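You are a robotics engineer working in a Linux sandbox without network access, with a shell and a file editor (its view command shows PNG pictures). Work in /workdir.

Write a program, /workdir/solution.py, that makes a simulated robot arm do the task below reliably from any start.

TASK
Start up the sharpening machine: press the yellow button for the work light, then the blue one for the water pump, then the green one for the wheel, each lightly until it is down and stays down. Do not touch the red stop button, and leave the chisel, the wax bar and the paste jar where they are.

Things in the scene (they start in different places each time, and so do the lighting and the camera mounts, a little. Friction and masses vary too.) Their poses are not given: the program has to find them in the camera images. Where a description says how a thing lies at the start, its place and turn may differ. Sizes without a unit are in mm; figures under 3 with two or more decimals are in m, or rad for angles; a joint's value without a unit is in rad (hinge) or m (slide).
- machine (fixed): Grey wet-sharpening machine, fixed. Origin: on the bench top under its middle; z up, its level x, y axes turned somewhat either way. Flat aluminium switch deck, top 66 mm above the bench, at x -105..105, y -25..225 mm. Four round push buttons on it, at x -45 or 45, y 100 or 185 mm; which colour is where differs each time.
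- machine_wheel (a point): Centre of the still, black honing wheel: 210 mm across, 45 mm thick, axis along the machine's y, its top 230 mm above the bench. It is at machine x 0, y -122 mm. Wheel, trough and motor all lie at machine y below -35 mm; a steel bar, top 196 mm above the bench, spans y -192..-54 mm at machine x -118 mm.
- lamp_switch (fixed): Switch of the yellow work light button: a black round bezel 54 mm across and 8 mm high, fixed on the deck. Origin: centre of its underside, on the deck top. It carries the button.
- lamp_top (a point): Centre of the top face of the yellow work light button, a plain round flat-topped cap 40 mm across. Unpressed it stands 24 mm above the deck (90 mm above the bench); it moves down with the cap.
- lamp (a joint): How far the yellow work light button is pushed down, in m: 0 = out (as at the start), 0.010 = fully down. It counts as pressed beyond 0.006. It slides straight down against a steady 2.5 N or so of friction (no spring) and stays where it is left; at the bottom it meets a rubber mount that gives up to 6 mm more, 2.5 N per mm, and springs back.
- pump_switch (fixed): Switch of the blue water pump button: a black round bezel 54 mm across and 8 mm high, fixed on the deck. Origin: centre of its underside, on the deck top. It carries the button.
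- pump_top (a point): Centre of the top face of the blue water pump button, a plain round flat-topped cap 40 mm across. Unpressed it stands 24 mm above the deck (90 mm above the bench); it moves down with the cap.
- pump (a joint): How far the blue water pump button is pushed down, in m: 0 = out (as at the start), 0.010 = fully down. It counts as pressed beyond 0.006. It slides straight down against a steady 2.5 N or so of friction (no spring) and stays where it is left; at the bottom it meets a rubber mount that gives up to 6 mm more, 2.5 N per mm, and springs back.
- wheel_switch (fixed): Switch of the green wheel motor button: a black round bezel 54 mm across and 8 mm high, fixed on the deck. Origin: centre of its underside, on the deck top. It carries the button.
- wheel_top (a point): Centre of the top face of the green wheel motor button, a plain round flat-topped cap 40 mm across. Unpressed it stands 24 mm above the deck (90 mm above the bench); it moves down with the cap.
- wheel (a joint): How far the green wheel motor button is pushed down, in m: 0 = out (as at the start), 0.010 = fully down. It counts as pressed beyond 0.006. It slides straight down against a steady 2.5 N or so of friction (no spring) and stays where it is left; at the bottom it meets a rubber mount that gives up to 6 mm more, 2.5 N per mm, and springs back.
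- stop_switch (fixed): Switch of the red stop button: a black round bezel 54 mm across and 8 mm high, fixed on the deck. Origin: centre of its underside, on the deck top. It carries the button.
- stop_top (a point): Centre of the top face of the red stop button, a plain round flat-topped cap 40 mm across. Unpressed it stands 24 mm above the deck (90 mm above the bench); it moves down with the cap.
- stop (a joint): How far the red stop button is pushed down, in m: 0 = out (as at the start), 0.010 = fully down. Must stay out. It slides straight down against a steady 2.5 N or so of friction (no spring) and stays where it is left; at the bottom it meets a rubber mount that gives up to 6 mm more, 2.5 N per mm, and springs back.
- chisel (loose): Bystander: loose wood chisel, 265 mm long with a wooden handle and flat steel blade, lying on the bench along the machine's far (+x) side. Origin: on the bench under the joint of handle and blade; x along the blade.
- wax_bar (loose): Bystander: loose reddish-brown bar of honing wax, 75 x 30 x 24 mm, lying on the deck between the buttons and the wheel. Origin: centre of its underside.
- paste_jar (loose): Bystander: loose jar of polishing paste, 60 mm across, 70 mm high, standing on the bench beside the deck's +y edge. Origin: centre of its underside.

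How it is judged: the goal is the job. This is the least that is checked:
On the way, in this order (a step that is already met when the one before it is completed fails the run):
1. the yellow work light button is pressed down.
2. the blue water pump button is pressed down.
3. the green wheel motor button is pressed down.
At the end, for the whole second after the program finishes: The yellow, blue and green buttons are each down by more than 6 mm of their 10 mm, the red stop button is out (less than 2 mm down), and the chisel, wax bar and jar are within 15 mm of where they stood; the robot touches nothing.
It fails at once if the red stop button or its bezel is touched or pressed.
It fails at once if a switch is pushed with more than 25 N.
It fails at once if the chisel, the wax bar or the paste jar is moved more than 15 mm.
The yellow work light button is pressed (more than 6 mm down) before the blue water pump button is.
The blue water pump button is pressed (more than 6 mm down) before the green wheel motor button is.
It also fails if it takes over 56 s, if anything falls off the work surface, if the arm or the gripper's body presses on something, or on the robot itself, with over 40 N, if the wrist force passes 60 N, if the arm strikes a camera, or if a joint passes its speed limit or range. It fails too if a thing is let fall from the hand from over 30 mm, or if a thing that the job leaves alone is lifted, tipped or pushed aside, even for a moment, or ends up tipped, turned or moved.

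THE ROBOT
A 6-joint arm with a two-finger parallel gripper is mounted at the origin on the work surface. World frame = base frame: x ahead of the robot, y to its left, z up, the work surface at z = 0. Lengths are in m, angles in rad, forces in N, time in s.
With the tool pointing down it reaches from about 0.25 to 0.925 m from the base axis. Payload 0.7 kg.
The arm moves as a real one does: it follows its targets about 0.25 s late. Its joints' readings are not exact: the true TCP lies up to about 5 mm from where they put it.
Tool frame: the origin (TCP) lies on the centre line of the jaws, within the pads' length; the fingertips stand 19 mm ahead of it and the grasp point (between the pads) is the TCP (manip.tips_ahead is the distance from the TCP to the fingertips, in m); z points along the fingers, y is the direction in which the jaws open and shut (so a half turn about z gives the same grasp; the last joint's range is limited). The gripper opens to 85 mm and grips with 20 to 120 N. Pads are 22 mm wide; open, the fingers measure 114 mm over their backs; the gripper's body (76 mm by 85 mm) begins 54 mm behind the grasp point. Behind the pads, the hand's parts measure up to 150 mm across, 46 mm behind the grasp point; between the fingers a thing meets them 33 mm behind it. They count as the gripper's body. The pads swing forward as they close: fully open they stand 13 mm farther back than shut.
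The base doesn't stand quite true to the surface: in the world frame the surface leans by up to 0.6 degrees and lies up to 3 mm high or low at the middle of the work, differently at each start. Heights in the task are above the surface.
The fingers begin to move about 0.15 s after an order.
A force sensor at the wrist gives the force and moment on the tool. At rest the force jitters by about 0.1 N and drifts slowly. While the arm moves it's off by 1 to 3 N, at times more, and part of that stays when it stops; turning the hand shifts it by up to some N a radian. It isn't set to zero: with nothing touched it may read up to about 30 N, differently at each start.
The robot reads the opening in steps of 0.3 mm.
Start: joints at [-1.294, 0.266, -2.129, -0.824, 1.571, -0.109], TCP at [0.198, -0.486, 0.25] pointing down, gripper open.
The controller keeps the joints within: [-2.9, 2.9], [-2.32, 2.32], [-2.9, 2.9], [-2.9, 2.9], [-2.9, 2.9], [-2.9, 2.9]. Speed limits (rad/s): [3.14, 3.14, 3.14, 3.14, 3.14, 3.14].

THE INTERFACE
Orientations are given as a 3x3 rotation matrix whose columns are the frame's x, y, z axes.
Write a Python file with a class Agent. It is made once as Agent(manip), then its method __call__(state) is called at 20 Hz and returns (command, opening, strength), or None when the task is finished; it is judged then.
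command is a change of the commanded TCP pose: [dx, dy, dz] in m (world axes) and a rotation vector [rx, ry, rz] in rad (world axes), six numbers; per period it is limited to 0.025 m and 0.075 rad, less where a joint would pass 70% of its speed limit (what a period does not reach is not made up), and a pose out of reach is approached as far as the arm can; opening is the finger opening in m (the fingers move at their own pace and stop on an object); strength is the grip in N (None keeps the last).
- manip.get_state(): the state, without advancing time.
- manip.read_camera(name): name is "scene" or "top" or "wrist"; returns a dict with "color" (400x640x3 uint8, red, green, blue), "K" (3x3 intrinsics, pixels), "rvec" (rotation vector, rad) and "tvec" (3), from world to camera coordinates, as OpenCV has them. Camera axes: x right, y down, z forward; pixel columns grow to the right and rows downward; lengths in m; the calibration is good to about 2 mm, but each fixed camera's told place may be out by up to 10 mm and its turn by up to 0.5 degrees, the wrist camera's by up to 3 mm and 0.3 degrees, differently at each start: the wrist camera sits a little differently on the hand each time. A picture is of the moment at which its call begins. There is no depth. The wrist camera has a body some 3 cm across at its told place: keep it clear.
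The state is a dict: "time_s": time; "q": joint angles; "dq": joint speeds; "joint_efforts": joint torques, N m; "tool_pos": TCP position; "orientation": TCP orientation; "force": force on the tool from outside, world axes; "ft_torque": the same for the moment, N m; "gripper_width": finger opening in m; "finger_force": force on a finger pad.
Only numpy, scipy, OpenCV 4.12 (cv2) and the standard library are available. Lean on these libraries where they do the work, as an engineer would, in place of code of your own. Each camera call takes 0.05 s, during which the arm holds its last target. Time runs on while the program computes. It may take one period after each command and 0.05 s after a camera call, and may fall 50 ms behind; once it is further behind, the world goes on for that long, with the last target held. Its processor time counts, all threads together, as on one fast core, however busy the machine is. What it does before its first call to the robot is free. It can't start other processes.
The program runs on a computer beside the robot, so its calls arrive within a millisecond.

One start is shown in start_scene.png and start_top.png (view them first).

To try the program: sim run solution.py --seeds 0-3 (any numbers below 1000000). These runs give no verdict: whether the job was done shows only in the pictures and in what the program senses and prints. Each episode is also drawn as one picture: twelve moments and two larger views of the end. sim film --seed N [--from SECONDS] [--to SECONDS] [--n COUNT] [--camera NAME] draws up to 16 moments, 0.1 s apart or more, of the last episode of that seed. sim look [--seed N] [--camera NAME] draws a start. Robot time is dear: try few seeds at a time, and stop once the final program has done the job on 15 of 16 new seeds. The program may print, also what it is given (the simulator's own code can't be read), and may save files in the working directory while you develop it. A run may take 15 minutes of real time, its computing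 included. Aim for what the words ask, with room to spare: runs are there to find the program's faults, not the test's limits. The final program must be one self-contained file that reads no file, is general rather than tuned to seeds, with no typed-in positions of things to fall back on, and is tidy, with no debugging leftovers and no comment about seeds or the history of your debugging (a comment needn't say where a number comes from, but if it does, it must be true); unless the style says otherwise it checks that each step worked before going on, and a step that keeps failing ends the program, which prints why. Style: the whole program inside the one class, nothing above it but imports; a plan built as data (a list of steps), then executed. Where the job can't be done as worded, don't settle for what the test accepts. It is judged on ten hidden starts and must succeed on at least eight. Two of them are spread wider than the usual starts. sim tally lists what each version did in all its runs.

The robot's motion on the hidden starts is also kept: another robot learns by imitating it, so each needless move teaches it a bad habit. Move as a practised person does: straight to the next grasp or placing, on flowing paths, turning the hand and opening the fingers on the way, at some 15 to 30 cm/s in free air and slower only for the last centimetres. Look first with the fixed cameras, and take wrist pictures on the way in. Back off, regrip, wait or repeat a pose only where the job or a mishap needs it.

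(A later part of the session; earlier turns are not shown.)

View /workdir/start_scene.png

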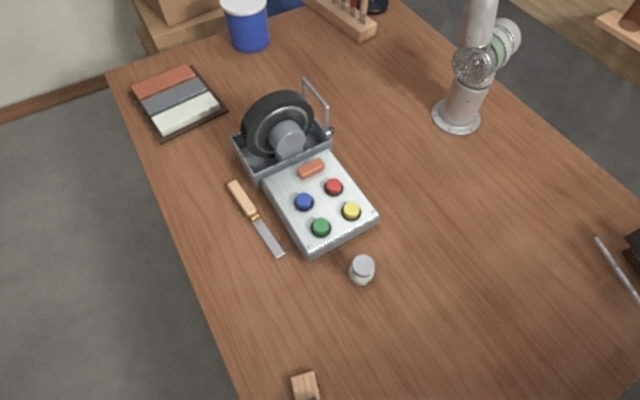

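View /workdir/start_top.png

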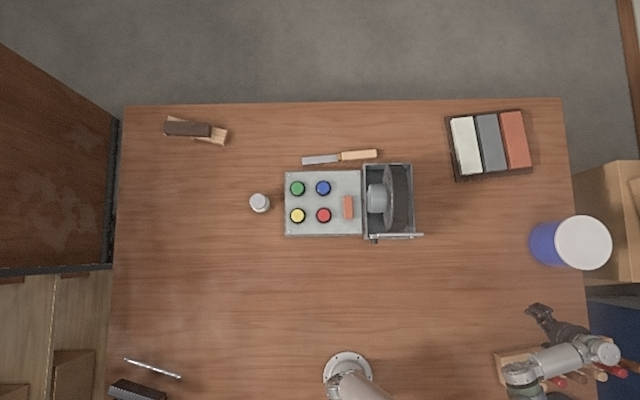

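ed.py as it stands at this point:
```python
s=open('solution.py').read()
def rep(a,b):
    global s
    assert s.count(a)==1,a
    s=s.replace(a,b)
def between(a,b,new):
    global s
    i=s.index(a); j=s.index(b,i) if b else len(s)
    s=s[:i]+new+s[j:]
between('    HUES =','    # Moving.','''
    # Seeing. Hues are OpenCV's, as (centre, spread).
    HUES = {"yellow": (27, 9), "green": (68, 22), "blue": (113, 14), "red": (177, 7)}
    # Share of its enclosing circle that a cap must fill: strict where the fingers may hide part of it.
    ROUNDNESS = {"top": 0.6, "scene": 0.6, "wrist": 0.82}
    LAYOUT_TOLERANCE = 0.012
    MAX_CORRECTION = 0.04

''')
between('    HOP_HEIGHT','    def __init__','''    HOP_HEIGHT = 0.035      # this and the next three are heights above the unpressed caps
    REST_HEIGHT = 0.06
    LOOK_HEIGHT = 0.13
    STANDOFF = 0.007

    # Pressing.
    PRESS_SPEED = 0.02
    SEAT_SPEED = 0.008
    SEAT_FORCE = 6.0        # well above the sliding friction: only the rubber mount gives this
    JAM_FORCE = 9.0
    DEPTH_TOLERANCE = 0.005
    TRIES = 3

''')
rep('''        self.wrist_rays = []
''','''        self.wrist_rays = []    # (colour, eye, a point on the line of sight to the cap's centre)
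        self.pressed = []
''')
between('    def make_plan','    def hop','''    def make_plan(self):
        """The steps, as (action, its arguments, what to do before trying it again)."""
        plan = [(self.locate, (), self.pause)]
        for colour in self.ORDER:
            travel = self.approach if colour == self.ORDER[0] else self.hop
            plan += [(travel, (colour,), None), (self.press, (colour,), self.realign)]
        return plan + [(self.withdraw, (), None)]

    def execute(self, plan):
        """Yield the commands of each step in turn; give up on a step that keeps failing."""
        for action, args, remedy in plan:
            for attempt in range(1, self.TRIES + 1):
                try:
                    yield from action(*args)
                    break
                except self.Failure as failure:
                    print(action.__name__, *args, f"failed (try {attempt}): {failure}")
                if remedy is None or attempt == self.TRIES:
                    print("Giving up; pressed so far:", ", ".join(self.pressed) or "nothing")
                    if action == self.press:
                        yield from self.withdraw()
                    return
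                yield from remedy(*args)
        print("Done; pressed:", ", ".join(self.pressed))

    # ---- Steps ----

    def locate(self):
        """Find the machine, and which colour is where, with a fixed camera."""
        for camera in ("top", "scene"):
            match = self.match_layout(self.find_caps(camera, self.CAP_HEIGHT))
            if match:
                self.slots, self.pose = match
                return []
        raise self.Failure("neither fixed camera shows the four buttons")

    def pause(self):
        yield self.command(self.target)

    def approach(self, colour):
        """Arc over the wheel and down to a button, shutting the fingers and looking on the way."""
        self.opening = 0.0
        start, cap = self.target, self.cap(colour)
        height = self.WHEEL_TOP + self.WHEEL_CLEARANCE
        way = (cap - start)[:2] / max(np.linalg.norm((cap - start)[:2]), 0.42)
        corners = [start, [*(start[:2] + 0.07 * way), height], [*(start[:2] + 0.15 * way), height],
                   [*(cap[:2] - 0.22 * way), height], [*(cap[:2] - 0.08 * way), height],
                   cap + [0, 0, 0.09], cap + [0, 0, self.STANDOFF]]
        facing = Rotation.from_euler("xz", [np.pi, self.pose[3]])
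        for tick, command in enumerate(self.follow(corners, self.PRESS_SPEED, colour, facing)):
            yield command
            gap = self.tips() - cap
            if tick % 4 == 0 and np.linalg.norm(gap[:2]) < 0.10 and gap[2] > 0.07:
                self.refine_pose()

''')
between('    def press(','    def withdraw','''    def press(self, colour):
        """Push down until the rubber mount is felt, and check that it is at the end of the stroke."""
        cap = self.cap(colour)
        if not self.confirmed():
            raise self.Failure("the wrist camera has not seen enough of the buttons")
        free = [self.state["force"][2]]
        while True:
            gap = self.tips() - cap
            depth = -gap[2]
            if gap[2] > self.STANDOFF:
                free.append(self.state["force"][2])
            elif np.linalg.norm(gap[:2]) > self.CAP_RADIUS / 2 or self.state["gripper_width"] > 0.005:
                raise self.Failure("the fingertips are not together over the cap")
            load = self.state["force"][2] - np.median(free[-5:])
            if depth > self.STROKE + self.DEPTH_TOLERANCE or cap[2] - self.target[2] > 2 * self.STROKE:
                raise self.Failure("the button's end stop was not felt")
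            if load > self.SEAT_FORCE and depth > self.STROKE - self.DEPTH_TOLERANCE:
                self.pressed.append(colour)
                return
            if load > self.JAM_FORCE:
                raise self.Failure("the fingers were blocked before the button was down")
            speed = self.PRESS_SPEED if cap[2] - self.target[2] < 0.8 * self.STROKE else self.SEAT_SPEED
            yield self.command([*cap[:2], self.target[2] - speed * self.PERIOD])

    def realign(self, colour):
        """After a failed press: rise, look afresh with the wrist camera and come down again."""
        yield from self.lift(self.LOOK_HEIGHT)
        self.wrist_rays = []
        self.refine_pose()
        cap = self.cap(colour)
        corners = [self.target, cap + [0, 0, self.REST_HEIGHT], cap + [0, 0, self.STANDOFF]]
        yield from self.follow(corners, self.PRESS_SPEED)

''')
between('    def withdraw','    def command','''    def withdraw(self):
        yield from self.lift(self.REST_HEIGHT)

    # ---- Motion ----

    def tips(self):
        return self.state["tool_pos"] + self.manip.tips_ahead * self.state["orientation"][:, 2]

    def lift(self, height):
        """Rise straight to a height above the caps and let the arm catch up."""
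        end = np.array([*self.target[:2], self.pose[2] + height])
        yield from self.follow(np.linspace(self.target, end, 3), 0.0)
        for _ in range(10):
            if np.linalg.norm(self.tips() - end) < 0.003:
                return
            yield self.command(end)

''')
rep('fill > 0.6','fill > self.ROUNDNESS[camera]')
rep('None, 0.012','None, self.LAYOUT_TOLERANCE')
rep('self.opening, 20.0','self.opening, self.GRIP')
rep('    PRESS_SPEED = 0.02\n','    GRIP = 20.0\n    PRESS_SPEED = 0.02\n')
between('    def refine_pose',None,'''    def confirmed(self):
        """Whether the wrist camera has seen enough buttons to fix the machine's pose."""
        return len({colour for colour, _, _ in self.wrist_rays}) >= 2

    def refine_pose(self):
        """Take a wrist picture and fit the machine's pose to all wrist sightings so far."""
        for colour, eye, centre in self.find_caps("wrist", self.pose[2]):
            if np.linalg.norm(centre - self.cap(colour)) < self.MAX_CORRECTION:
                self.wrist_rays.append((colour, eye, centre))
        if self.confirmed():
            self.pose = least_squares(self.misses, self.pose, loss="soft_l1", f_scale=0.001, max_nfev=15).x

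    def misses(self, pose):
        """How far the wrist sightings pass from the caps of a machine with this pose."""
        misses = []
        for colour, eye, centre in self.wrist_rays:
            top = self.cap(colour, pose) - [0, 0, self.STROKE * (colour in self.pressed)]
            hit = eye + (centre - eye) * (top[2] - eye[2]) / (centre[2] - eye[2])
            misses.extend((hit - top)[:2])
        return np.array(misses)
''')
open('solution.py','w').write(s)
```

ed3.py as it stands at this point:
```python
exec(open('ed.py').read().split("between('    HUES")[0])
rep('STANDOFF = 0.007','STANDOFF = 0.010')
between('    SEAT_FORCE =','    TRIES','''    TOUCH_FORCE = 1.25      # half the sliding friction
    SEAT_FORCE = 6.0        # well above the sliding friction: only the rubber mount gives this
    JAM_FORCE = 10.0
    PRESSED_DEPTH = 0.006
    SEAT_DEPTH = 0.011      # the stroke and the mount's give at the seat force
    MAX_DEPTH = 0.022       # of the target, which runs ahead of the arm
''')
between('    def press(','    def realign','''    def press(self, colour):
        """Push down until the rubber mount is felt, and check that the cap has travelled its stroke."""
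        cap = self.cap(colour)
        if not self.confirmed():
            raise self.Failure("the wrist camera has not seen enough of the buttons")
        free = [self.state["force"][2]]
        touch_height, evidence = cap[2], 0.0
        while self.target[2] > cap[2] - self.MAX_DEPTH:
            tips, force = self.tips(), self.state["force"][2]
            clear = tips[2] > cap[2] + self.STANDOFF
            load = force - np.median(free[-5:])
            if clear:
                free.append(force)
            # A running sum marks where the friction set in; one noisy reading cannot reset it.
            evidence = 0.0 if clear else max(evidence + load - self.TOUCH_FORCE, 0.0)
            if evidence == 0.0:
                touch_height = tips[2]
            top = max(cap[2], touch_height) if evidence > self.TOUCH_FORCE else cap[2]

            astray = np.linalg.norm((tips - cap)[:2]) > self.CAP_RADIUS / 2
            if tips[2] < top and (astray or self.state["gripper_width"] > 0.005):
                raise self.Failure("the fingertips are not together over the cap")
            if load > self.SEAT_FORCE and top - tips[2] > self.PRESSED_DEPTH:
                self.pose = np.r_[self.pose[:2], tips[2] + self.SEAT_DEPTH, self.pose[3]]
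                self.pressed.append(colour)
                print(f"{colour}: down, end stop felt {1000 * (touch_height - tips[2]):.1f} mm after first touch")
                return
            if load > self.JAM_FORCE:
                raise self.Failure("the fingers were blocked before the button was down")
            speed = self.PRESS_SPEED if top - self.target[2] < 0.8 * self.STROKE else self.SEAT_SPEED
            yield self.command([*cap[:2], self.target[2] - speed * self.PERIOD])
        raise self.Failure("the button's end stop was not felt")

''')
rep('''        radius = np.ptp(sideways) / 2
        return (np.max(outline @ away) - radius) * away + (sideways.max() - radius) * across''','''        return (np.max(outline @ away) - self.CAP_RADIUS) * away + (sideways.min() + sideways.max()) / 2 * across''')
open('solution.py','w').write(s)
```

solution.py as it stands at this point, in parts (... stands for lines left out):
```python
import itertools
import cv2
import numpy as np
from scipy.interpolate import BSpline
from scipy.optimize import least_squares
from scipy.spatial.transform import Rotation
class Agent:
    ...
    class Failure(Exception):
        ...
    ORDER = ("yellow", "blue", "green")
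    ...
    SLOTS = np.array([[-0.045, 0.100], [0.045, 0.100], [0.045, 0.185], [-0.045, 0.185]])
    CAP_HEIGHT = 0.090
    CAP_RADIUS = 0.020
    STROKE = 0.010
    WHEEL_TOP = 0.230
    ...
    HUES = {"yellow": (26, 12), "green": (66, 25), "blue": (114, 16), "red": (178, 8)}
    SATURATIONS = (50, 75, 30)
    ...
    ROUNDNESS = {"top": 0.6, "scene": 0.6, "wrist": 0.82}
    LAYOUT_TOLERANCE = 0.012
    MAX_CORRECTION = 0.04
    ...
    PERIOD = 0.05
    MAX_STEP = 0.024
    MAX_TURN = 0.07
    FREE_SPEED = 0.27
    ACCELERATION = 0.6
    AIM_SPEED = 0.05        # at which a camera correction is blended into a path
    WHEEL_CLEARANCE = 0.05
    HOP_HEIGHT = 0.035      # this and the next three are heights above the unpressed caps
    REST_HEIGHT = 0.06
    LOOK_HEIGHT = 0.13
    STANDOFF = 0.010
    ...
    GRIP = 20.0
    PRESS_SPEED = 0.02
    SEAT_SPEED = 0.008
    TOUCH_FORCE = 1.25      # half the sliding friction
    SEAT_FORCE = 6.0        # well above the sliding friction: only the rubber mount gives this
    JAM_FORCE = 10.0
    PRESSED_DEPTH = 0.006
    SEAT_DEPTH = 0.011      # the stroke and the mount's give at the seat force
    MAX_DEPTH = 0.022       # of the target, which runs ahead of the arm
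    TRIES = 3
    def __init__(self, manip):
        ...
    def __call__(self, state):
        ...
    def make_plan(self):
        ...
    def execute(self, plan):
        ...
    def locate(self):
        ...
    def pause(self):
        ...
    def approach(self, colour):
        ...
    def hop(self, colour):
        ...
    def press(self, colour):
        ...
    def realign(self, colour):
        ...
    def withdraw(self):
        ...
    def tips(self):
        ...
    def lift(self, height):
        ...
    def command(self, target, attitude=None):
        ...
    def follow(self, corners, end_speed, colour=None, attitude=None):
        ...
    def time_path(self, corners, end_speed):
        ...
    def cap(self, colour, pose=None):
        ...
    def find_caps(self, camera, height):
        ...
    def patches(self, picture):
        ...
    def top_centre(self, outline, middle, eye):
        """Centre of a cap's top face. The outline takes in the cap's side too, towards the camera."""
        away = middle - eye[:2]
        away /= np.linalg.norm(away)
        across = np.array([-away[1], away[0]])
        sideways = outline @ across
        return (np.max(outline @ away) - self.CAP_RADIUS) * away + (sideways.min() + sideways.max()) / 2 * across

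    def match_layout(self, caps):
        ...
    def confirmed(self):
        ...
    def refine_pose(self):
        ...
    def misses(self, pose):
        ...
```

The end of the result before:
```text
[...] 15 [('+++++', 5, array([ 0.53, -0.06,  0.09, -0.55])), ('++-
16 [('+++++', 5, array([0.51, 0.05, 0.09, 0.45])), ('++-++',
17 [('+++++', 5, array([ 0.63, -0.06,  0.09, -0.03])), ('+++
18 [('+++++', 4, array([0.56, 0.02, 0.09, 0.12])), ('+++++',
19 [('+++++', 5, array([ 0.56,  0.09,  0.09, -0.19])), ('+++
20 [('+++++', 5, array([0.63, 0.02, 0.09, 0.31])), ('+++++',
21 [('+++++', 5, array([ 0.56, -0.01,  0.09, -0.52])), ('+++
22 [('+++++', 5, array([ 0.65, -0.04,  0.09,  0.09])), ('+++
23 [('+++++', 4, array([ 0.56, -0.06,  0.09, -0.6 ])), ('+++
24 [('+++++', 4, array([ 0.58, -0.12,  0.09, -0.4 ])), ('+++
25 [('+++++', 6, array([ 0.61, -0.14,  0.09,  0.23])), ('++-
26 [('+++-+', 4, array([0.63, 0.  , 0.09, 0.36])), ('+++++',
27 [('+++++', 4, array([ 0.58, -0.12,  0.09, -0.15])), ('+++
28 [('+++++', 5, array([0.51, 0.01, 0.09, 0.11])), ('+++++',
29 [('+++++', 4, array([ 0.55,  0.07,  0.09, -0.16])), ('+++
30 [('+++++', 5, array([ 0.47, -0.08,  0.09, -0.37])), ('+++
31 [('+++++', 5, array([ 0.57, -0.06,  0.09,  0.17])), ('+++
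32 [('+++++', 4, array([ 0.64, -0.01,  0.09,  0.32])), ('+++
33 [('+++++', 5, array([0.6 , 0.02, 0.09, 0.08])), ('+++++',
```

```bash
cd /workdir; cat > ed4.py <<'E'
exec(open('ed.py').read().split("between('    HUES")[0])
rep('''        return (np.max(outline @ away) - self.CAP_RADIUS) * away + (sideways.min() + sideways.max()) / 2 * across''','''        radius = np.ptp(sideways) / 2
        return (np.max(outline @ away) - radius) * away + (sideways.max() - radius) * across''')
rep('''                return []
''','''                return ()       # no commands: the arm need not move for this
''')
E
python3 ed4.py; rm -f log_*; sed -i '/def make_plan/,$d' tail.txt; cat solution.py tail.txt > dev.py
(cat dev.py; cat <<'E'
    def hop(s,c):
        if c=='blue': s.pose=s.pose+[0,0,.012,0]
        yield from super().hop(c)
E
) > dev_fault.py
sim run dev.py --seeds 10; sim run dev_fault.py --seeds 26; cat solution.py
```

```text
seed 10: ran (12.75 s)
  peaks (forces smoothed over 0.04 s; joint_speed as a share of its limit): {'wrist_N': 8.67, 'joint_speed': 0.18}
  printed:
    yellow: down, end stop felt 15.3 mm after first touch
    blue: down, end stop felt 12.0 mm after first touch
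    green: down, end stop felt 11.3 mm after first touch
    Done; pressed: yellow, blue, green
    log_41725.pkl [ 0.49636828 -0.1294735   0.09473573 -0.62731051]
seed 10 drawn, picture: /workdir/pics/film_8_10.png
1 run
seed 26: ran (18.55 s)
  peaks (forces smoothed over 0.04 s; joint_speed as a share of its limit): {'wrist_N': 9.42, 'joint_speed': 0.22}
  printed:
    yellow: down, end stop felt 12.2 mm after first touch
    press blue failed (try 1): the button's end stop was not felt
    blue: down, end stop felt 2.0 mm after first touch
    green: down, end stop felt 12.3 mm after first touch
    Done; pressed: yellow, blue, green
    log_91867.pkl [0.62359022 0.02426692 0.09099473 0.40286953]
seed 26 drawn, picture: /workdir/pics/film_9_26.png
1 run
import itertools

import cv2
import numpy as np
from scipy.interpolate import BSpline
from scipy.optimize import least_squares
from scipy.spatial.transform import Rotation


class Agent:
    """Starts the sharpening machine: presses yellow, blue, green with shut fingertips.

    The fixed cameras find the buttons, the wrist camera refines them on the way in,
    and the wrist force tells when a button has reached its rubber mount.
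    Units are m, rad, N and s. Positions of the hand are those of the fingertips.
    """

    class Failure(Exception):
        """A step did not work; the message says why."""

    ORDER = ("yellow", "blue", "green")

    # The machine. Buttons are listed in its own frame, in order round the deck.
    SLOTS = np.array([[-0.045, 0.100], [0.045, 0.100], [0.045, 0.185], [-0.045, 0.185]])
    CAP_HEIGHT = 0.090
    CAP_RADIUS = 0.020
    STROKE = 0.010
    WHEEL_TOP = 0.230

    # Seeing. Hues are OpenCV's, as (centre, spread).
    HUES = {"yellow": (26, 12), "green": (66, 25), "blue": (114, 16), "red": (178, 8)}
    SATURATIONS = (50, 75, 30)
    # Share of its enclosing circle that a cap must fill: strict where the fingers may hide part of it.
    ROUNDNESS = {"top": 0.6, "scene": 0.6, "wrist": 0.82}
    LAYOUT_TOLERANCE = 0.012
    MAX_CORRECTION = 0.04

    # Moving.
    PERIOD = 0.05
    MAX_STEP = 0.024
    MAX_TURN = 0.07
    FREE_SPEED = 0.27
    ACCELERATION = 0.6
    AIM_SPEED = 0.05        # at which a camera correction is blended into a path
    WHEEL_CLEARANCE = 0.05
    HOP_HEIGHT = 0.035      # this and the next three are heights above the unpressed caps
    REST_HEIGHT = 0.06
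    LOOK_HEIGHT = 0.13
    STANDOFF = 0.010

    # Pressing.
    GRIP = 20.0
    PRESS_SPEED = 0.02
    SEAT_SPEED = 0.008
    TOUCH_FORCE = 1.25      # half the sliding friction
    SEAT_FORCE = 6.0        # well above the sliding friction: only the rubber mount gives this
    JAM_FORCE = 10.0
    PRESSED_DEPTH = 0.006
    SEAT_DEPTH = 0.011      # the stroke and the mount's give at the seat force
    MAX_DEPTH = 0.022       # of the target, which runs ahead of the arm
    TRIES = 3

    def __init__(self, manip):
        self.manip = manip
        self.state = manip.get_state()
        self.target = self.tips()
        self.attitude = Rotation.from_matrix(self.state["orientation"])
        self.opening = self.state["gripper_width"]
        self.slots = {}         # colour -> place in the machine's frame
        self.pose = None        # the machine's x, y, height of the unpressed caps, yaw
        self.wrist_rays = []    # (colour, eye, a point on the line of sight to the cap's centre)
        self.pressed = []
        self.commands = self.execute(self.make_plan())

    def __call__(self, state):
        self.state = state
        return next(self.commands, None)

    # ---- Plan ----

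    def make_plan(self):
        """The steps, as (action, its arguments, what to do before trying it again)."""
        plan = [(self.locate, (), self.pause)]
        for colour in self.ORDER:
            travel = self.approach if colour == self.ORDER[0] else self.hop
            plan += [(travel, (colour,), None), (self.press, (colour,), self.realign)]
        return plan + [(self.withdraw, (), None)]

    def execute(self, plan):
        """Yield the commands of each step in turn; give up on a step that keeps failing."""
        for action, args, remedy in plan:
            for attempt in range(1, self.TRIES + 1):
                try:
                    yield from action(*args)
                    break
                except self.Failure as failure:
                    print(action.__name__, *args, f"failed (try {attempt}): {failure}")
                if remedy is None or attempt == self.TRIES:
                    print("Giving up; pressed so far:", ", ".join(self.pressed) or "nothing")
                    if action == self.press:
                        yield from self.withdraw()
                    return
                yield from remedy(*args)
        print("Done; pressed:", ", ".join(self.pressed))

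    # ---- Steps ----

    def locate(self):
        """Find the machine, and which colour is where, with a fixed camera."""
        for camera in ("top", "scene"):
            match = self.match_layout(self.find_caps(camera, self.CAP_HEIGHT))
            if match:
                self.slots, self.pose = match
                return []
        raise self.Failure("neither fixed camera shows the four buttons")

    def pause(self):
        yield self.command(self.target)

    def approach(self, colour):
        """Arc over the wheel and down to a button, shutting the fingers and looking on the way."""
        self.opening = 0.0
        start, cap = self.target, self.cap(colour)
        height = self.WHEEL_TOP + self.WHEEL_CLEARANCE
        way = (cap - start)[:2] / max(np.linalg.norm((cap - start)[:2]), 0.42)
        corners = [start, [*(start[:2] + 0.07 * way), height], [*(start[:2] + 0.15 * way), height],
                   [*(cap[:2] - 0.22 * way), height], [*(cap[:2] - 0.08 * way), height],
                   cap + [0, 0, 0.09], cap + [0, 0, self.STANDOFF]]
        facing = Rotation.from_euler("xz", [np.pi, self.pose[3]])
        for tick, command in enumerate(self.follow(corners, self.PRESS_SPEED, colour, facing)):
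            yield command
            gap = self.tips() - cap
            if tick % 4 == 0 and np.linalg.norm(gap[:2]) < 0.10 and gap[2] > 0.07:
                self.refine_pose()

    def hop(self, colour):
        """Lift off the last button and come straight down over the next, in one arc."""
        start, cap = self.target, self.cap(colour)
        height = cap[2] + self.HOP_HEIGHT
        corners = [start, [*start[:2], height], [*cap[:2], height], cap + [0, 0, self.STANDOFF]]
        yield from self.follow(corners, self.PRESS_SPEED)

    def press(self, colour):
        """Push down until the rubber mount is felt, and check that the cap has travelled its stroke."""
        cap = self.cap(colour)
        if not self.confirmed():
            raise self.Failure("the wrist camera has not seen enough of the buttons")
        free = [self.state["force"][2]]
        touch_height, evidence = cap[2], 0.0
        while self.target[2] > cap[2] - self.MAX_DEPTH:
            tips, force = self.tips(), self.state["force"][2]
            clear = tips[2] > cap[2] + self.STANDOFF
            load = force - np.median(free[-5:])
            if clear:
                free.append(force)
            # A running sum marks where the friction set in; one noisy reading cannot reset it.
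            evidence = 0.0 if clear else max(evidence + load - self.TOUCH_FORCE, 0.0)
            if evidence == 0.0:
                touch_height = tips[2]
            top = max(cap[2], touch_height) if evidence > self.TOUCH_FORCE else cap[2]

            astray = np.linalg.norm((tips - cap)[:2]) > self.CAP_RADIUS / 2
            if tips[2] < top and (astray or self.state["gripper_width"] > 0.005):
                raise self.Failure("the fingertips are not together over the cap")
            if load > self.SEAT_FORCE and top - tips[2] > self.PRESSED_DEPTH:
                self.pose = np.r_[self.pose[:2], tips[2] + self.SEAT_DEPTH, self.pose[3]]
                self.pressed.append(colour)
                print(f"{colour}: down, end stop felt {1000 * (touch_height - tips[2]):.1f} mm after first touch")
                return
            if load > self.JAM_FORCE:
                raise self.Failure("the fingers were blocked before the button was down")
            speed = self.PRESS_SPEED if top - self.target[2] < 0.8 * self.STROKE else self.SEAT_SPEED
            yield self.command([*cap[:2], self.target[2] - speed * self.PERIOD])
        raise self.Failure("the button's end stop was not felt")

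    def realign(self, colour):
        """After a failed press: rise, look afresh with the wrist camera and come down again."""
        yield from self.lift(self.LOOK_HEIGHT)
        self.wrist_rays = []
        self.refine_pose()
        cap = self.cap(colour)
        corners = [self.target, cap + [0, 0, self.REST_HEIGHT], cap + [0, 0, self.STANDOFF]]
        yield from self.follow(corners, self.PRESS_SPEED)

    def withdraw(self):
        yield from self.lift(self.REST_HEIGHT)

    # ---- Motion ----

    def tips(self):
        return self.state["tool_pos"] + self.manip.tips_ahead * self.state["orientation"][:, 2]

    def lift(self, height):
        """Rise straight to a height above the caps and let the arm catch up."""
        end = np.array([*self.target[:2], self.pose[2] + height])
        yield from self.follow(np.linspace(self.target, end, 3), 0.0)
        for _ in range(10):
            if np.linalg.norm(self.tips() - end) < 0.003:
                return
            yield self.command(end)

    def command(self, target, attitude=None):
        """One period's command towards a position and, if given, an attitude."""
        step = np.asarray(target) - self.target
        step *= self.MAX_STEP / max(np.linalg.norm(step), self.MAX_STEP)
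        turn = np.zeros(3) if attitude is None else (attitude * self.attitude.inv()).as_rotvec()
        turn *= self.MAX_TURN / max(np.linalg.norm(turn), self.MAX_TURN)
        self.target = self.target + step
        self.attitude = Rotation.from_rotvec(turn) * self.attitude
        return np.r_[step, turn], self.opening, self.GRIP

    def follow(self, corners, end_speed, colour=None, attitude=None):
        """Run along a polyline with rounded corners, turning to an attitude on the way.

        With a colour, the path shifts along with the estimate of that button's place.
        """
        points, times = self.time_path(np.array(corners), end_speed)
        first = self.attitude
        turn = np.zeros(3) if attitude is None else (attitude * first.inv()).as_rotvec()
        planned = self.cap(colour) if colour else None
        shift = np.zeros(3)
        for time in np.linspace(0, times[-1], int(times[-1] / self.PERIOD) + 2)[1:]:
            if colour:
                limit = self.AIM_SPEED * self.PERIOD
                shift += np.clip(self.cap(colour) - planned - shift, -limit, limit)
            point = [np.interp(time, times, axis) for axis in points.T]
            turned = np.sin(np.pi / 2 * min(time / (0.7 * times[-1]), 1)) ** 2
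            yield self.command(point + shift, Rotation.from_rotvec(turned * turn) * first)

    def time_path(self, corners, end_speed):
        """Points of the rounded path and their times, within the speed and acceleration limits."""
        spline = BSpline(np.r_[0, 0, np.linspace(0, 1, len(corners) - 1), 1, 1], corners, 2)
        u = np.linspace(0, 1, 400)
        points, tangent, bend = spline(u), spline(u, 1), spline(u, 2)
        lengths = np.linalg.norm(np.diff(points, axis=0), axis=1)
        along = np.r_[0, np.cumsum(lengths)]
        curvature = np.linalg.norm(np.cross(tangent, bend), axis=1) / np.linalg.norm(tangent, axis=1) ** 3
        limit = np.minimum(self.FREE_SPEED, np.sqrt(self.ACCELERATION / (curvature + 1e-9)))
        limit[[0, -1]] = 0.0, end_speed
        speed = np.sqrt(np.min(limit ** 2 + 2 * self.ACCELERATION * np.abs(along[:, None] - along), axis=1))
        return points, np.r_[0, np.cumsum(2 * lengths / (speed[1:] + speed[:-1]))]

    # ---- Vision ----

    def cap(self, colour, pose=None):
        """World position of the centre of a button's unpressed top."""
        pose = self.pose if pose is None else pose
        x, y = self.slots[colour]
        cos, sin = np.cos(pose[3]), np.sin(pose[3])
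        return pose[:3] + [cos * x - sin * y, sin * x + cos * y, 0.0]

    def find_caps(self, camera, height):
        """Round, cap-sized patches of the button colours, as (colour, eye, centre at that height)."""
        shot = self.manip.read_camera(camera)
        rotation = cv2.Rodrigues(np.asarray(shot["rvec"], float))[0]
        eye = -rotation.T @ np.ravel(shot["tvec"])
        to_ray = rotation.T @ np.linalg.inv(shot["K"])
        drop = height - eye[2]
        to_plane = np.array([[drop, 0, eye[0]], [0, drop, eye[1]], [0, 0, 1]]) @ to_ray
        caps = []
        for colour, contour in self.patches(shot["color"]):
            outline = cv2.perspectiveTransform(contour.astype(np.float32), to_plane)[:, 0]
            middle, radius = cv2.minEnclosingCircle(outline)
            fill = cv2.contourArea(outline) / (np.pi * radius ** 2)
            if 0.65 < radius / self.CAP_RADIUS < 1.6 and fill > self.ROUNDNESS[camera]:
                centre = np.r_[self.top_centre(outline.astype(float), np.array(middle), eye), height]
                if not any(seen == colour and np.linalg.norm(centre - other) < self.CAP_RADIUS
                           for seen, _, other in caps):
                    caps.append((colour, eye, centre))
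        return caps

    def patches(self, picture):
        """Yield (colour, contour) for the patches of each button colour that lie wholly in a picture."""
        hue, saturation, value = cv2.split(cv2.cvtColor(cv2.GaussianBlur(picture, (3, 3), 0), cv2.COLOR_RGB2HSV))
        for colour, (middle, spread) in self.HUES.items():
            wanted = np.abs((np.arange(256) - middle + 90) % 180 - 90) <= spread
            tinted = cv2.LUT(hue, wanted.astype(np.uint8)) * (value > 60)
            for least in self.SATURATIONS:
                mask = cv2.morphologyEx(tinted * (saturation > least), cv2.MORPH_OPEN, np.ones((3, 3), np.uint8))
                for contour in cv2.findContours(mask, cv2.RETR_LIST, cv2.CHAIN_APPROX_NONE)[0]:
                    area = -cv2.contourArea(contour, oriented=True)     # negative for a hole
                    if area > 25 and contour.min() > 0 and np.all(contour + 1 < mask.shape[::-1]):
                        yield colour, contour

    def top_centre(self, outline, middle, eye):
        """Centre of a cap's top face. The outline takes in the cap's side too, towards the camera."""
        away = middle - eye[:2]
        away /= np.linalg.norm(away)
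        across = np.array([-away[1], away[0]])
        sideways = outline @ across
        return (np.max(outline @ away) - self.CAP_RADIUS) * away + (sideways.min() + sideways.max()) / 2 * across

    def match_layout(self, caps):
        """The slots and machine pose that best explain one cap of each colour, or None."""
        model = self.SLOTS @ [1, 1j]
        spokes = model - model.mean()
        choices = [[complex(*centre[:2]) for seen, _, centre in caps if seen == colour] for colour in self.HUES]
        best, least = None, self.LAYOUT_TOLERANCE
        for places in map(np.array, itertools.product(*choices)):
            offsets = places - places.mean()
            if np.abs(np.abs(offsets) - np.abs(spokes)).max() > self.LAYOUT_TOLERANCE:
                continue
            for order in map(list, itertools.permutations(range(4))):
                yaw = np.angle(np.vdot(spokes[order], offsets))
                # The layout is nearly square, so of two close fits the less turned one is preferred.
                error = np.abs(spokes[order] * np.exp(1j * yaw) - offsets).mean() + 0.004 * abs(yaw)
                if error < least:
                    origin = places.mean() - model.mean() * np.exp(1j * yaw)
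                    pose = np.array([origin.real, origin.imag, self.CAP_HEIGHT, yaw])
                    best, least = (dict(zip(self.HUES, self.SLOTS[order])), pose), error
        return best

    def confirmed(self):
        """Whether the wrist camera has seen enough buttons to fix the machine's pose."""
        return len({colour for colour, _, _ in self.wrist_rays}) >= 2

    def refine_pose(self):
        """Take a wrist picture and fit the machine's pose to all wrist sightings so far."""
        for colour, eye, centre in self.find_caps("wrist", self.pose[2]):
            if np.linalg.norm(centre - self.cap(colour)) < self.MAX_CORRECTION:
                self.wrist_rays.append((colour, eye, centre))
        if self.confirmed():
            self.pose = least_squares(self.misses, self.pose, loss="soft_l1", f_scale=0.001, max_nfev=15).x

    def misses(self, pose):
        """How far the wrist sightings pass from the caps of a machine with this pose."""
        misses = []
        for colour, eye, centre in self.wrist_rays:
            top = self.cap(colour, pose) - [0, 0, self.STROKE * (colour in self.pressed)]
            hit = eye + (centre - eye) * (top[2] - eye[2]) / (centre[2] - eye[2])
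            misses.extend((hit - top)[:2])
        return np.array(misses)
```

```bash
cd /workdir; echo "open('solution.py','w').write(s)" >> ed4.py; python3 ed4.py; grep -n "ptp\|return ()" solution.py; python3 c.py | grep -v view | head -4
python3 - <<'E'
import pickle,numpy as np
L=pickle.load(open('log_41725.pkl','rb'))['log']
P=np.array([l['tips'] for l in L]);t=np.array([l['time_s'] for l in L])
print((np.linalg.norm(np.diff(P,axis=0),axis=1)/np.diff(t)*100).round().astype(int).tolist())
print([(round(l['tips'][2]*1e3),round(float(l['force'][2]-L[0]['force'][2]),1)) for l in L[56:78]])
E
```

```text
114:                return ()       # no commands: the arm need not move for this
291:        radius = np.ptp(sideways) / 2
log_41725.pkl
   -10.8:-0.3 -9.1:0.1 -7.6:0.9 -6.3:1.0 -5.0:1.0 -4.0:3.0 -3.0:3.0 -2.0:3.0 -1.2:2.4 -0.4:2.2 0.2:2.2 0.8:2.5 1.3:2.5 1.8:2.5 2.2:2.9 2.7:2.3 3.1:2.6 3.5:2.5 4.0:2.5 4.4:2.6 4.8:2.5 5.2:3.1 5.5:3.6 5.9:4.5 11.0:5.6 11.3:6.6 11.6:7.1 11.7:7.1 11.7:7.2 11.7:7.1
   -10.6:-0.3 -9.2:-0.6 -7.9:-0.6 -6.7:-0.1 -5.6:0.5 -4.5:0.3 -3.4:-0.3 -2.4:0.4 -1.3:-0.6 -0.4:3.2 0.5:2.6 1.5:2.7 2.5:3.2 3.5:2.9 4.4:2.8 5.3:2.4 6.0:2.6 6.6:2.2 7.1:2.0 7.6:2.1 8.0:2.3 8.4:2.4 8.9:2.8 9.3:2.8 9.7:3.5 10.0:4.8 10.4:5.4 11.0:6.2 11.3:6.8 11.6:7.6 11.7:7.7 11.7:7.8
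   -10.8:-0.7 -9.3:-0.0 -8.0:-0.2 -6.8:-0.0 -5.6:0.3 -4.5:-0.4 -3.4:0.2 -2.4:-0.4 -1.3:-0.6 -0.3:0.1 0.6:2.2 1.5:2.7 2.5:2.5 3.5:2.8 4.6:2.6 5.5:2.6 6.3:2.7 7.0:2.8 7.6:2.7 8.1:2.6 8.6:2.5 9.0:2.3 9.5:2.2 9.9:2.9 10.3:4.0 10.6:4.5 11.0:5.7 11.3:6.7 11.7:6.9 11.8:7.3
[0, 0, 0, 0, 1, 4, 7, 10, 13, 15, 18, 20, 22, 23, 24, 23, 23, 23, 24, 24, 25, 26, 26, 26, 26, 27, 27, 27, 27, 27, 27, 27, 27, 27, 27, 27, 27, 27, 27, 27, 27, 27, 26, 26, 26, 26, 26, 26, 26, 26, 23, 22, 22, 23, 21, 19, 19, 18, 16, 13, 12, 11, 11, 9, 8, 6, 5, 4, 3, 3, 3, 3, 2, 2, 2, 2, 1, 1, 1, 1, 1, 1, 1, 1, 1, 1, 1, 1, 1, 1, 1, 1, 1, 1, 0, 0, 0, 1, 4, 6, 10, 13, 15, 16, 16, 17, 19, 21, 22, 22, 21, 19, 17, 14, 12, 11, 10, 8, 6, 5, 4, 3, 3, 2, 2, 2, 2, 2, 2, 2, 2, 2, 2, 2, 2, 2, 1, 1, 1, 1, 1, 1, 1, 1, 1, 1, 1, 1, 1, 1, 0, 0, 0, 2, 4, 7, 11, 14, 14, 14, 15, 15, 16, 18, 17, 16, 15, 12, 10, 9, 9, 8, 6, 5, 4, 3, 3, 2, 2, 2, 2, 2, 2, 2, 2, 2, 2, 2, 2, 2, 2, 1, 1, 1, 1, 1, 1, 1, 1, 1, 1, 1, 1, 0, 0, 0, 2, 4, 6, 10, 13, 14, 15, 15, 14, 12, 10, 8, 7, 5, 4, 3, 2]
[(174, 0.1), (165, -0.5), (147, -0.5), (139, -0.6), (133, -0.6), (127, -0.3), (121, -0.6), (116, -1.5), (112, -0.7), (108, -0.7), (105, -0.5), (102, -0.9), (100, -0.3), (99, 0.1), (97, 0.9), (96, 1.0), (95, 1.0), (94, 3.0), (93, 3.0), (92, 3.0), (91, 2.4), (90, 2.2)]
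```

```bash
cd /workdir; sim run solution.py --seeds 100-105
```

```text
seed 100: ran (13.45 s)
  peaks (forces smoothed over 0.04 s; joint_speed as a share of its limit): {'wrist_N': 9.59, 'joint_speed': 0.19}
  printed:
    yellow: down, end stop felt 12.8 mm after first touch
    blue: down, end stop felt 12.3 mm after first touch
    green: down, end stop felt 12.0 mm after first touch
    Done; pressed: yellow, blue, green
seed 101: ran (13.5 s)
  peaks (forces smoothed over 0.04 s; joint_speed as a share of its limit): {'wrist_N': 9.19, 'joint_speed': 0.2}
  printed:
    yellow: down, end stop felt 12.1 mm after first touch
    blue: down, end stop felt 12.1 mm after first touch
    green: down, end stop felt 11.9 mm after first touch
    Done; pressed: yellow, blue, green
seed 102: ran (12.6 s)
  peaks (forces smoothed over 0.04 s; joint_speed as a share of its limit): {'wrist_N': 9.04, 'joint_speed': 0.23}
  printed:
    yellow: down, end stop felt 11.8 mm after first touch
    blue: down, end stop felt 12.4 mm after first touch
    green: down, end stop felt 12.0 mm after first touch
    Done; pressed: yellow, blue, green
seed 103: ran (13.05 s)
  peaks (forces smoothed over 0.04 s; joint_speed as a share of its limit): {'wrist_N': 9.23, 'joint_speed': 0.2}
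  printed:
    yellow: down, end stop felt 12.8 mm after first touch
    blue: down, end stop felt 12.2 mm after first touch
    green: down, end stop felt 11.9 mm after first touch
    Done; pressed: yellow, blue, green
seed 104: ran (13.25 s)
  peaks (forces smoothed over 0.04 s; joint_speed as a share of its limit): {'wrist_N': 9.43, 'joint_speed': 0.19}
  printed:
    yellow: down, end stop felt 12.1 mm after first touch
    blue: down, end stop felt 12.3 mm after first touch
    green: down, end stop felt 12.3 mm after first touch
    Done; pressed: yellow, blue, green
seed 105: ran (13.8 s)
  peaks (forces smoothed over 0.04 s; joint_speed as a share of its limit): {'wrist_N': 9.06, 'joint_speed': 0.21}
  printed:
    yellow: down, end stop felt 11.9 mm after first touch
    blue: down, end stop felt 11.6 mm after first touch
    green: down, end stop felt 11.8 mm after first touch
    Done; pressed: yellow, blue, green
seed 100 drawn, picture: /workdir/pics/film_15_100.png
seed 101 drawn, picture: /workdir/pics/film_15_101.png
seed 102 drawn, picture: /workdir/pics/film_15_102.png
seed 103 drawn, picture: /workdir/pics/film_15_103.png
seed 104 drawn, picture: /workdir/pics/film_15_104.png
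seed 105 drawn, picture: /workdir/pics/film_15_105.png
6 run
```

View /workdir/pics/film_15_102.png

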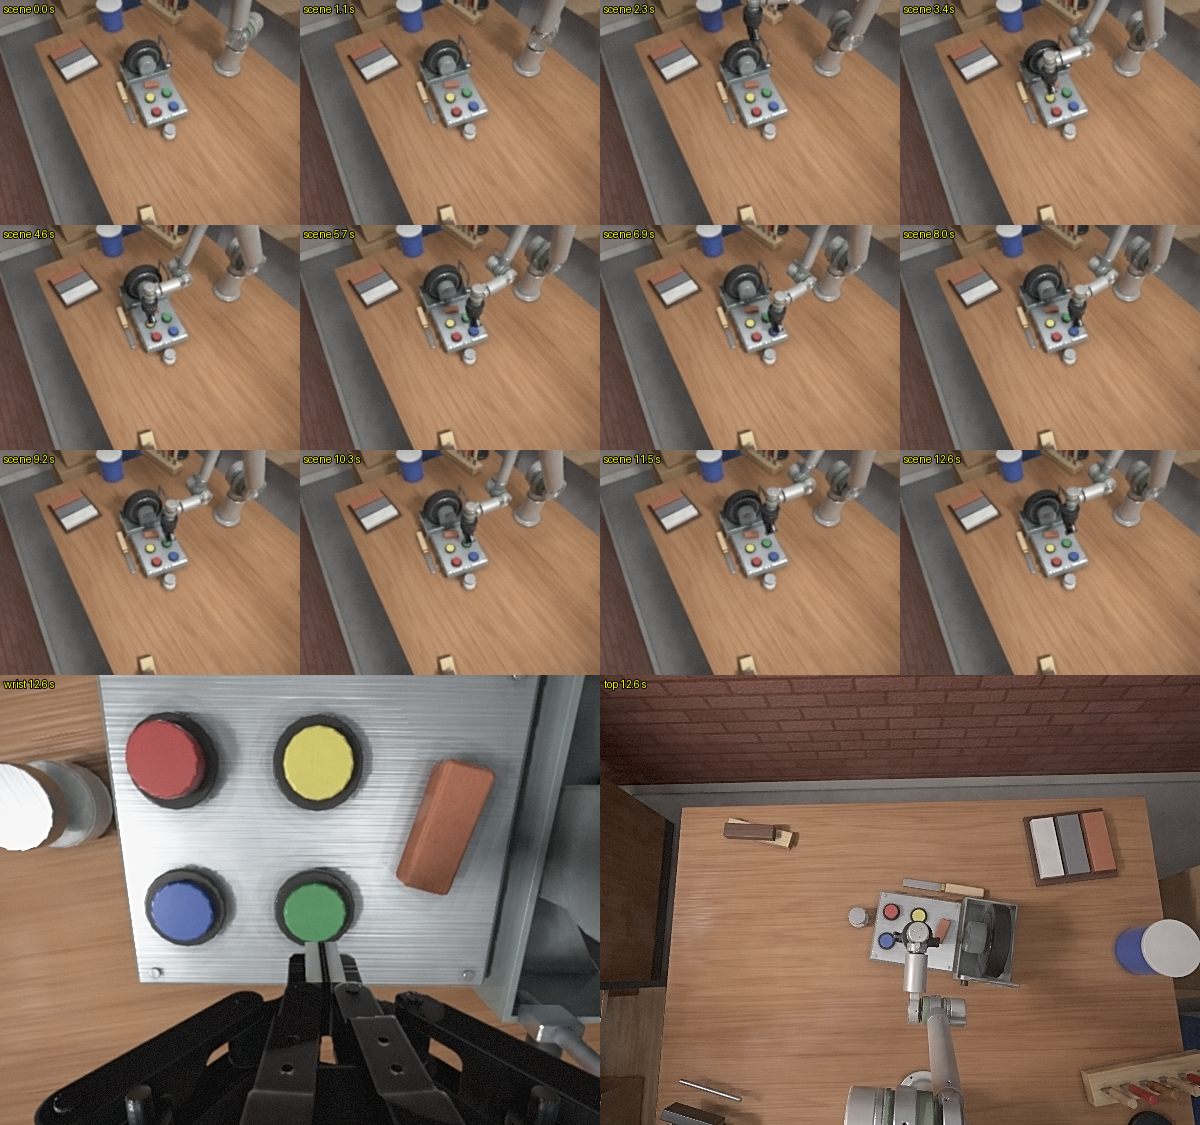

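```bash
cd /workdir; sim run solution.py --seeds 106-110 | grep -v drawn; sim run solution.py --seeds 111-115 | grep -v drawn; sim tally
python3 - <<'E'
import cv2,glob,numpy as np
T=[]
for s in range(100,116):
    im=cv2.imread(glob.glob(f'pics/film_*_{s}.png')[0])
    T.append(cv2.resize(np.hstack([np.vstack([im[:225,:300],im[450:675,900:]]),im[675:1125,:600]]),None,fx=.55,fy=.55,interpolation=cv2.INTER_AREA))
cv2.imwrite('m.png',np.vstack([np.hstack(T[i:i+4]) for i in range(0,16,4)]))
E
```

View /workdir/m.png

```text
seed 106: ran (13.3 s)
  peaks (forces smoothed over 0.04 s; joint_speed as a share of its limit): {'wrist_N': 8.62, 'joint_speed': 0.2}
  printed:
    yellow: down, end stop felt 11.8 mm after first touch
    blue: down, end stop felt 12.0 mm after first touch
    green: down, end stop felt 12.3 mm after first touch
    Done; pressed: yellow, blue, green
seed 107: ran (13.15 s)
  peaks (forces smoothed over 0.04 s; joint_speed as a share of its limit): {'wrist_N': 8.77, 'joint_speed': 0.22}
  printed:
    yellow: down, end stop felt 12.2 mm after first touch
    blue: down, end stop felt 11.7 mm after first touch
    green: down, end stop felt 11.5 mm after first touch
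    Done; pressed: yellow, blue, green
seed 108: ran (12.9 s)
  peaks (forces smoothed over 0.04 s; joint_speed as a share of its limit): {'wrist_N': 8.82, 'joint_speed': 0.25}
  printed:
    yellow: down, end stop felt 11.8 mm after first touch
    blue: down, end stop felt 11.4 mm after first touch
    green: down, end stop felt 12.7 mm after first touch
    Done; pressed: yellow, blue, green
seed 109: ran (13.05 s)
  peaks (forces smoothed over 0.04 s; joint_speed as a share of its limit): {'wrist_N': 8.94, 'joint_speed': 0.2}
  printed:
    yellow: down, end stop felt 13.0 mm after first touch
    blue: down, end stop felt 12.4 mm after first touch
    green: down, end stop felt 11.8 mm after first touch
    Done; pressed: yellow, blue, green
seed 110: ran (13.45 s)
  peaks (forces smoothed over 0.04 s; joint_speed as a share of its limit): {'wrist_N': 9.14, 'joint_speed': 0.22}
  printed:
    yellow: down, end stop felt 12.1 mm after first touch
    blue: down, end stop felt 12.3 mm after first touch
    green: down, end stop felt 11.5 mm after first touch
    Done; pressed: yellow, blue, green
5 run
seed 111: ran (13.0 s)
  peaks (forces smoothed over 0.04 s; joint_speed as a share of its limit): {'wrist_N': 9.19, 'joint_speed': 0.26}
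  printed:
    yellow: down, end stop felt 12.8 mm after first touch
    blue: down, end stop felt 12.1 mm after first touch
    green: down, end stop felt 12.5 mm after first touch
    Done; pressed: yellow, blue, green
seed 112: ran (13.2 s)
  peaks (forces smoothed over 0.04 s; joint_speed as a share of its limit): {'wrist_N': 8.52, 'joint_speed': 0.18}
  printed:
    yellow: down, end stop felt 14.4 mm after first touch
    blue: down, end stop felt 11.7 mm after first touch
    green: down, end stop felt 12.3 mm after first touch
    Done; pressed: yellow, blue, green
seed 113: ran (13.05 s)
  peaks (forces smoothed over 0.04 s; joint_speed as a share of its limit): {'wrist_N': 8.68, 'joint_speed': 0.24}
  printed:
    yellow: down, end stop felt 12.6 mm after first touch
    blue: down, end stop felt 11.9 mm after first touch
    green: down, end stop felt 11.6 mm after first touch
    Done; pressed: yellow, blue, green
seed 114: ran (12.7 s)
  peaks (forces smoothed over 0.04 s; joint_speed as a share of its limit): {'wrist_N': 9.12, 'joint_speed': 0.21}
  printed:
    yellow: down, end stop felt 12.7 mm after first touch
    blue: down, end stop felt 12.3 mm after first touch
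    green: down, end stop felt 11.9 mm after first touch
    Done; pressed: yellow, blue, green
seed 115: ran (13.1 s)
  peaks (forces smoothed over 0.04 s; joint_speed as a share of its limit): {'wrist_N': 9.33, 'joint_speed': 0.2}
  printed:
    yellow: down, end stop felt 12.3 mm after first touch
    blue: down, end stop felt 11.9 mm after first touch
    green: down, end stop felt 12.1 mm after first touch
    Done; pressed: yellow, blue, green
5 run
version 1, probe.py: 1 runs, on seeds 0; peak wrist force 0 N, highest fall 0 mm, largest shift of a thing to be left alone 0 mm
version 2, dev.py: 2 runs, on seeds 0-1; peak wrist force 11 N, highest fall 0 mm, largest shift of a thing to be left alone 0 mm
version 3, dev.py: 3 runs, on seeds 10,14,16; peak wrist force 11 N, highest fall 0 mm, largest shift of a thing to be left alone 0 mm
version 4, dev_fault.py: 1 runs, on seeds 26; peak wrist force 10 N, highest fall 0 mm, largest shift of a thing to be left alone 0 mm
version 5, dev.py: 1 runs, on seeds 10; peak wrist force 9 N, highest fall 0 mm, largest shift of a thing to be left alone 0 mm
version 6, dev_fault.py: 1 runs, on seeds 26; peak wrist force 9 N, highest fall 0 mm, largest shift of a thing to be left alone 0 mm
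version 7, solution.py as it stands: 16 runs, on seeds 100-115; peak wrist force 10 N, highest fall 0 mm, largest shift of a thing to be left alone 0 mm
```

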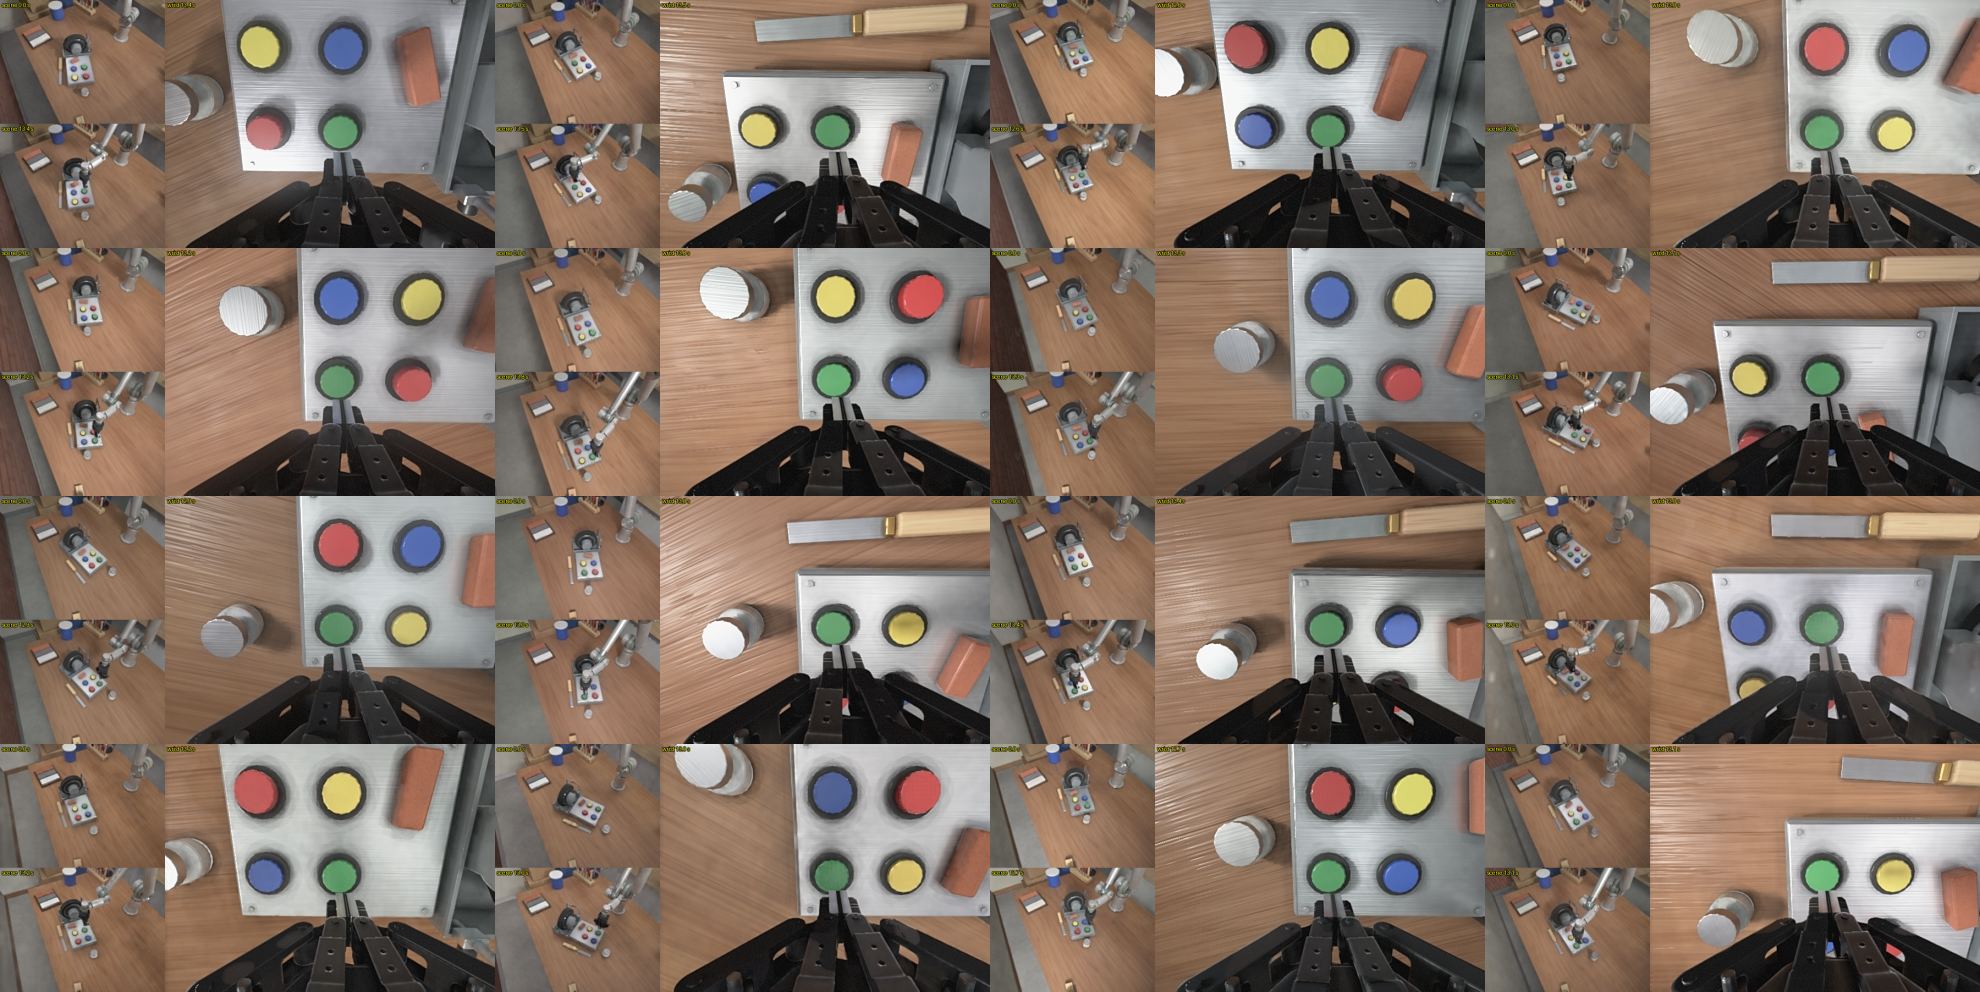

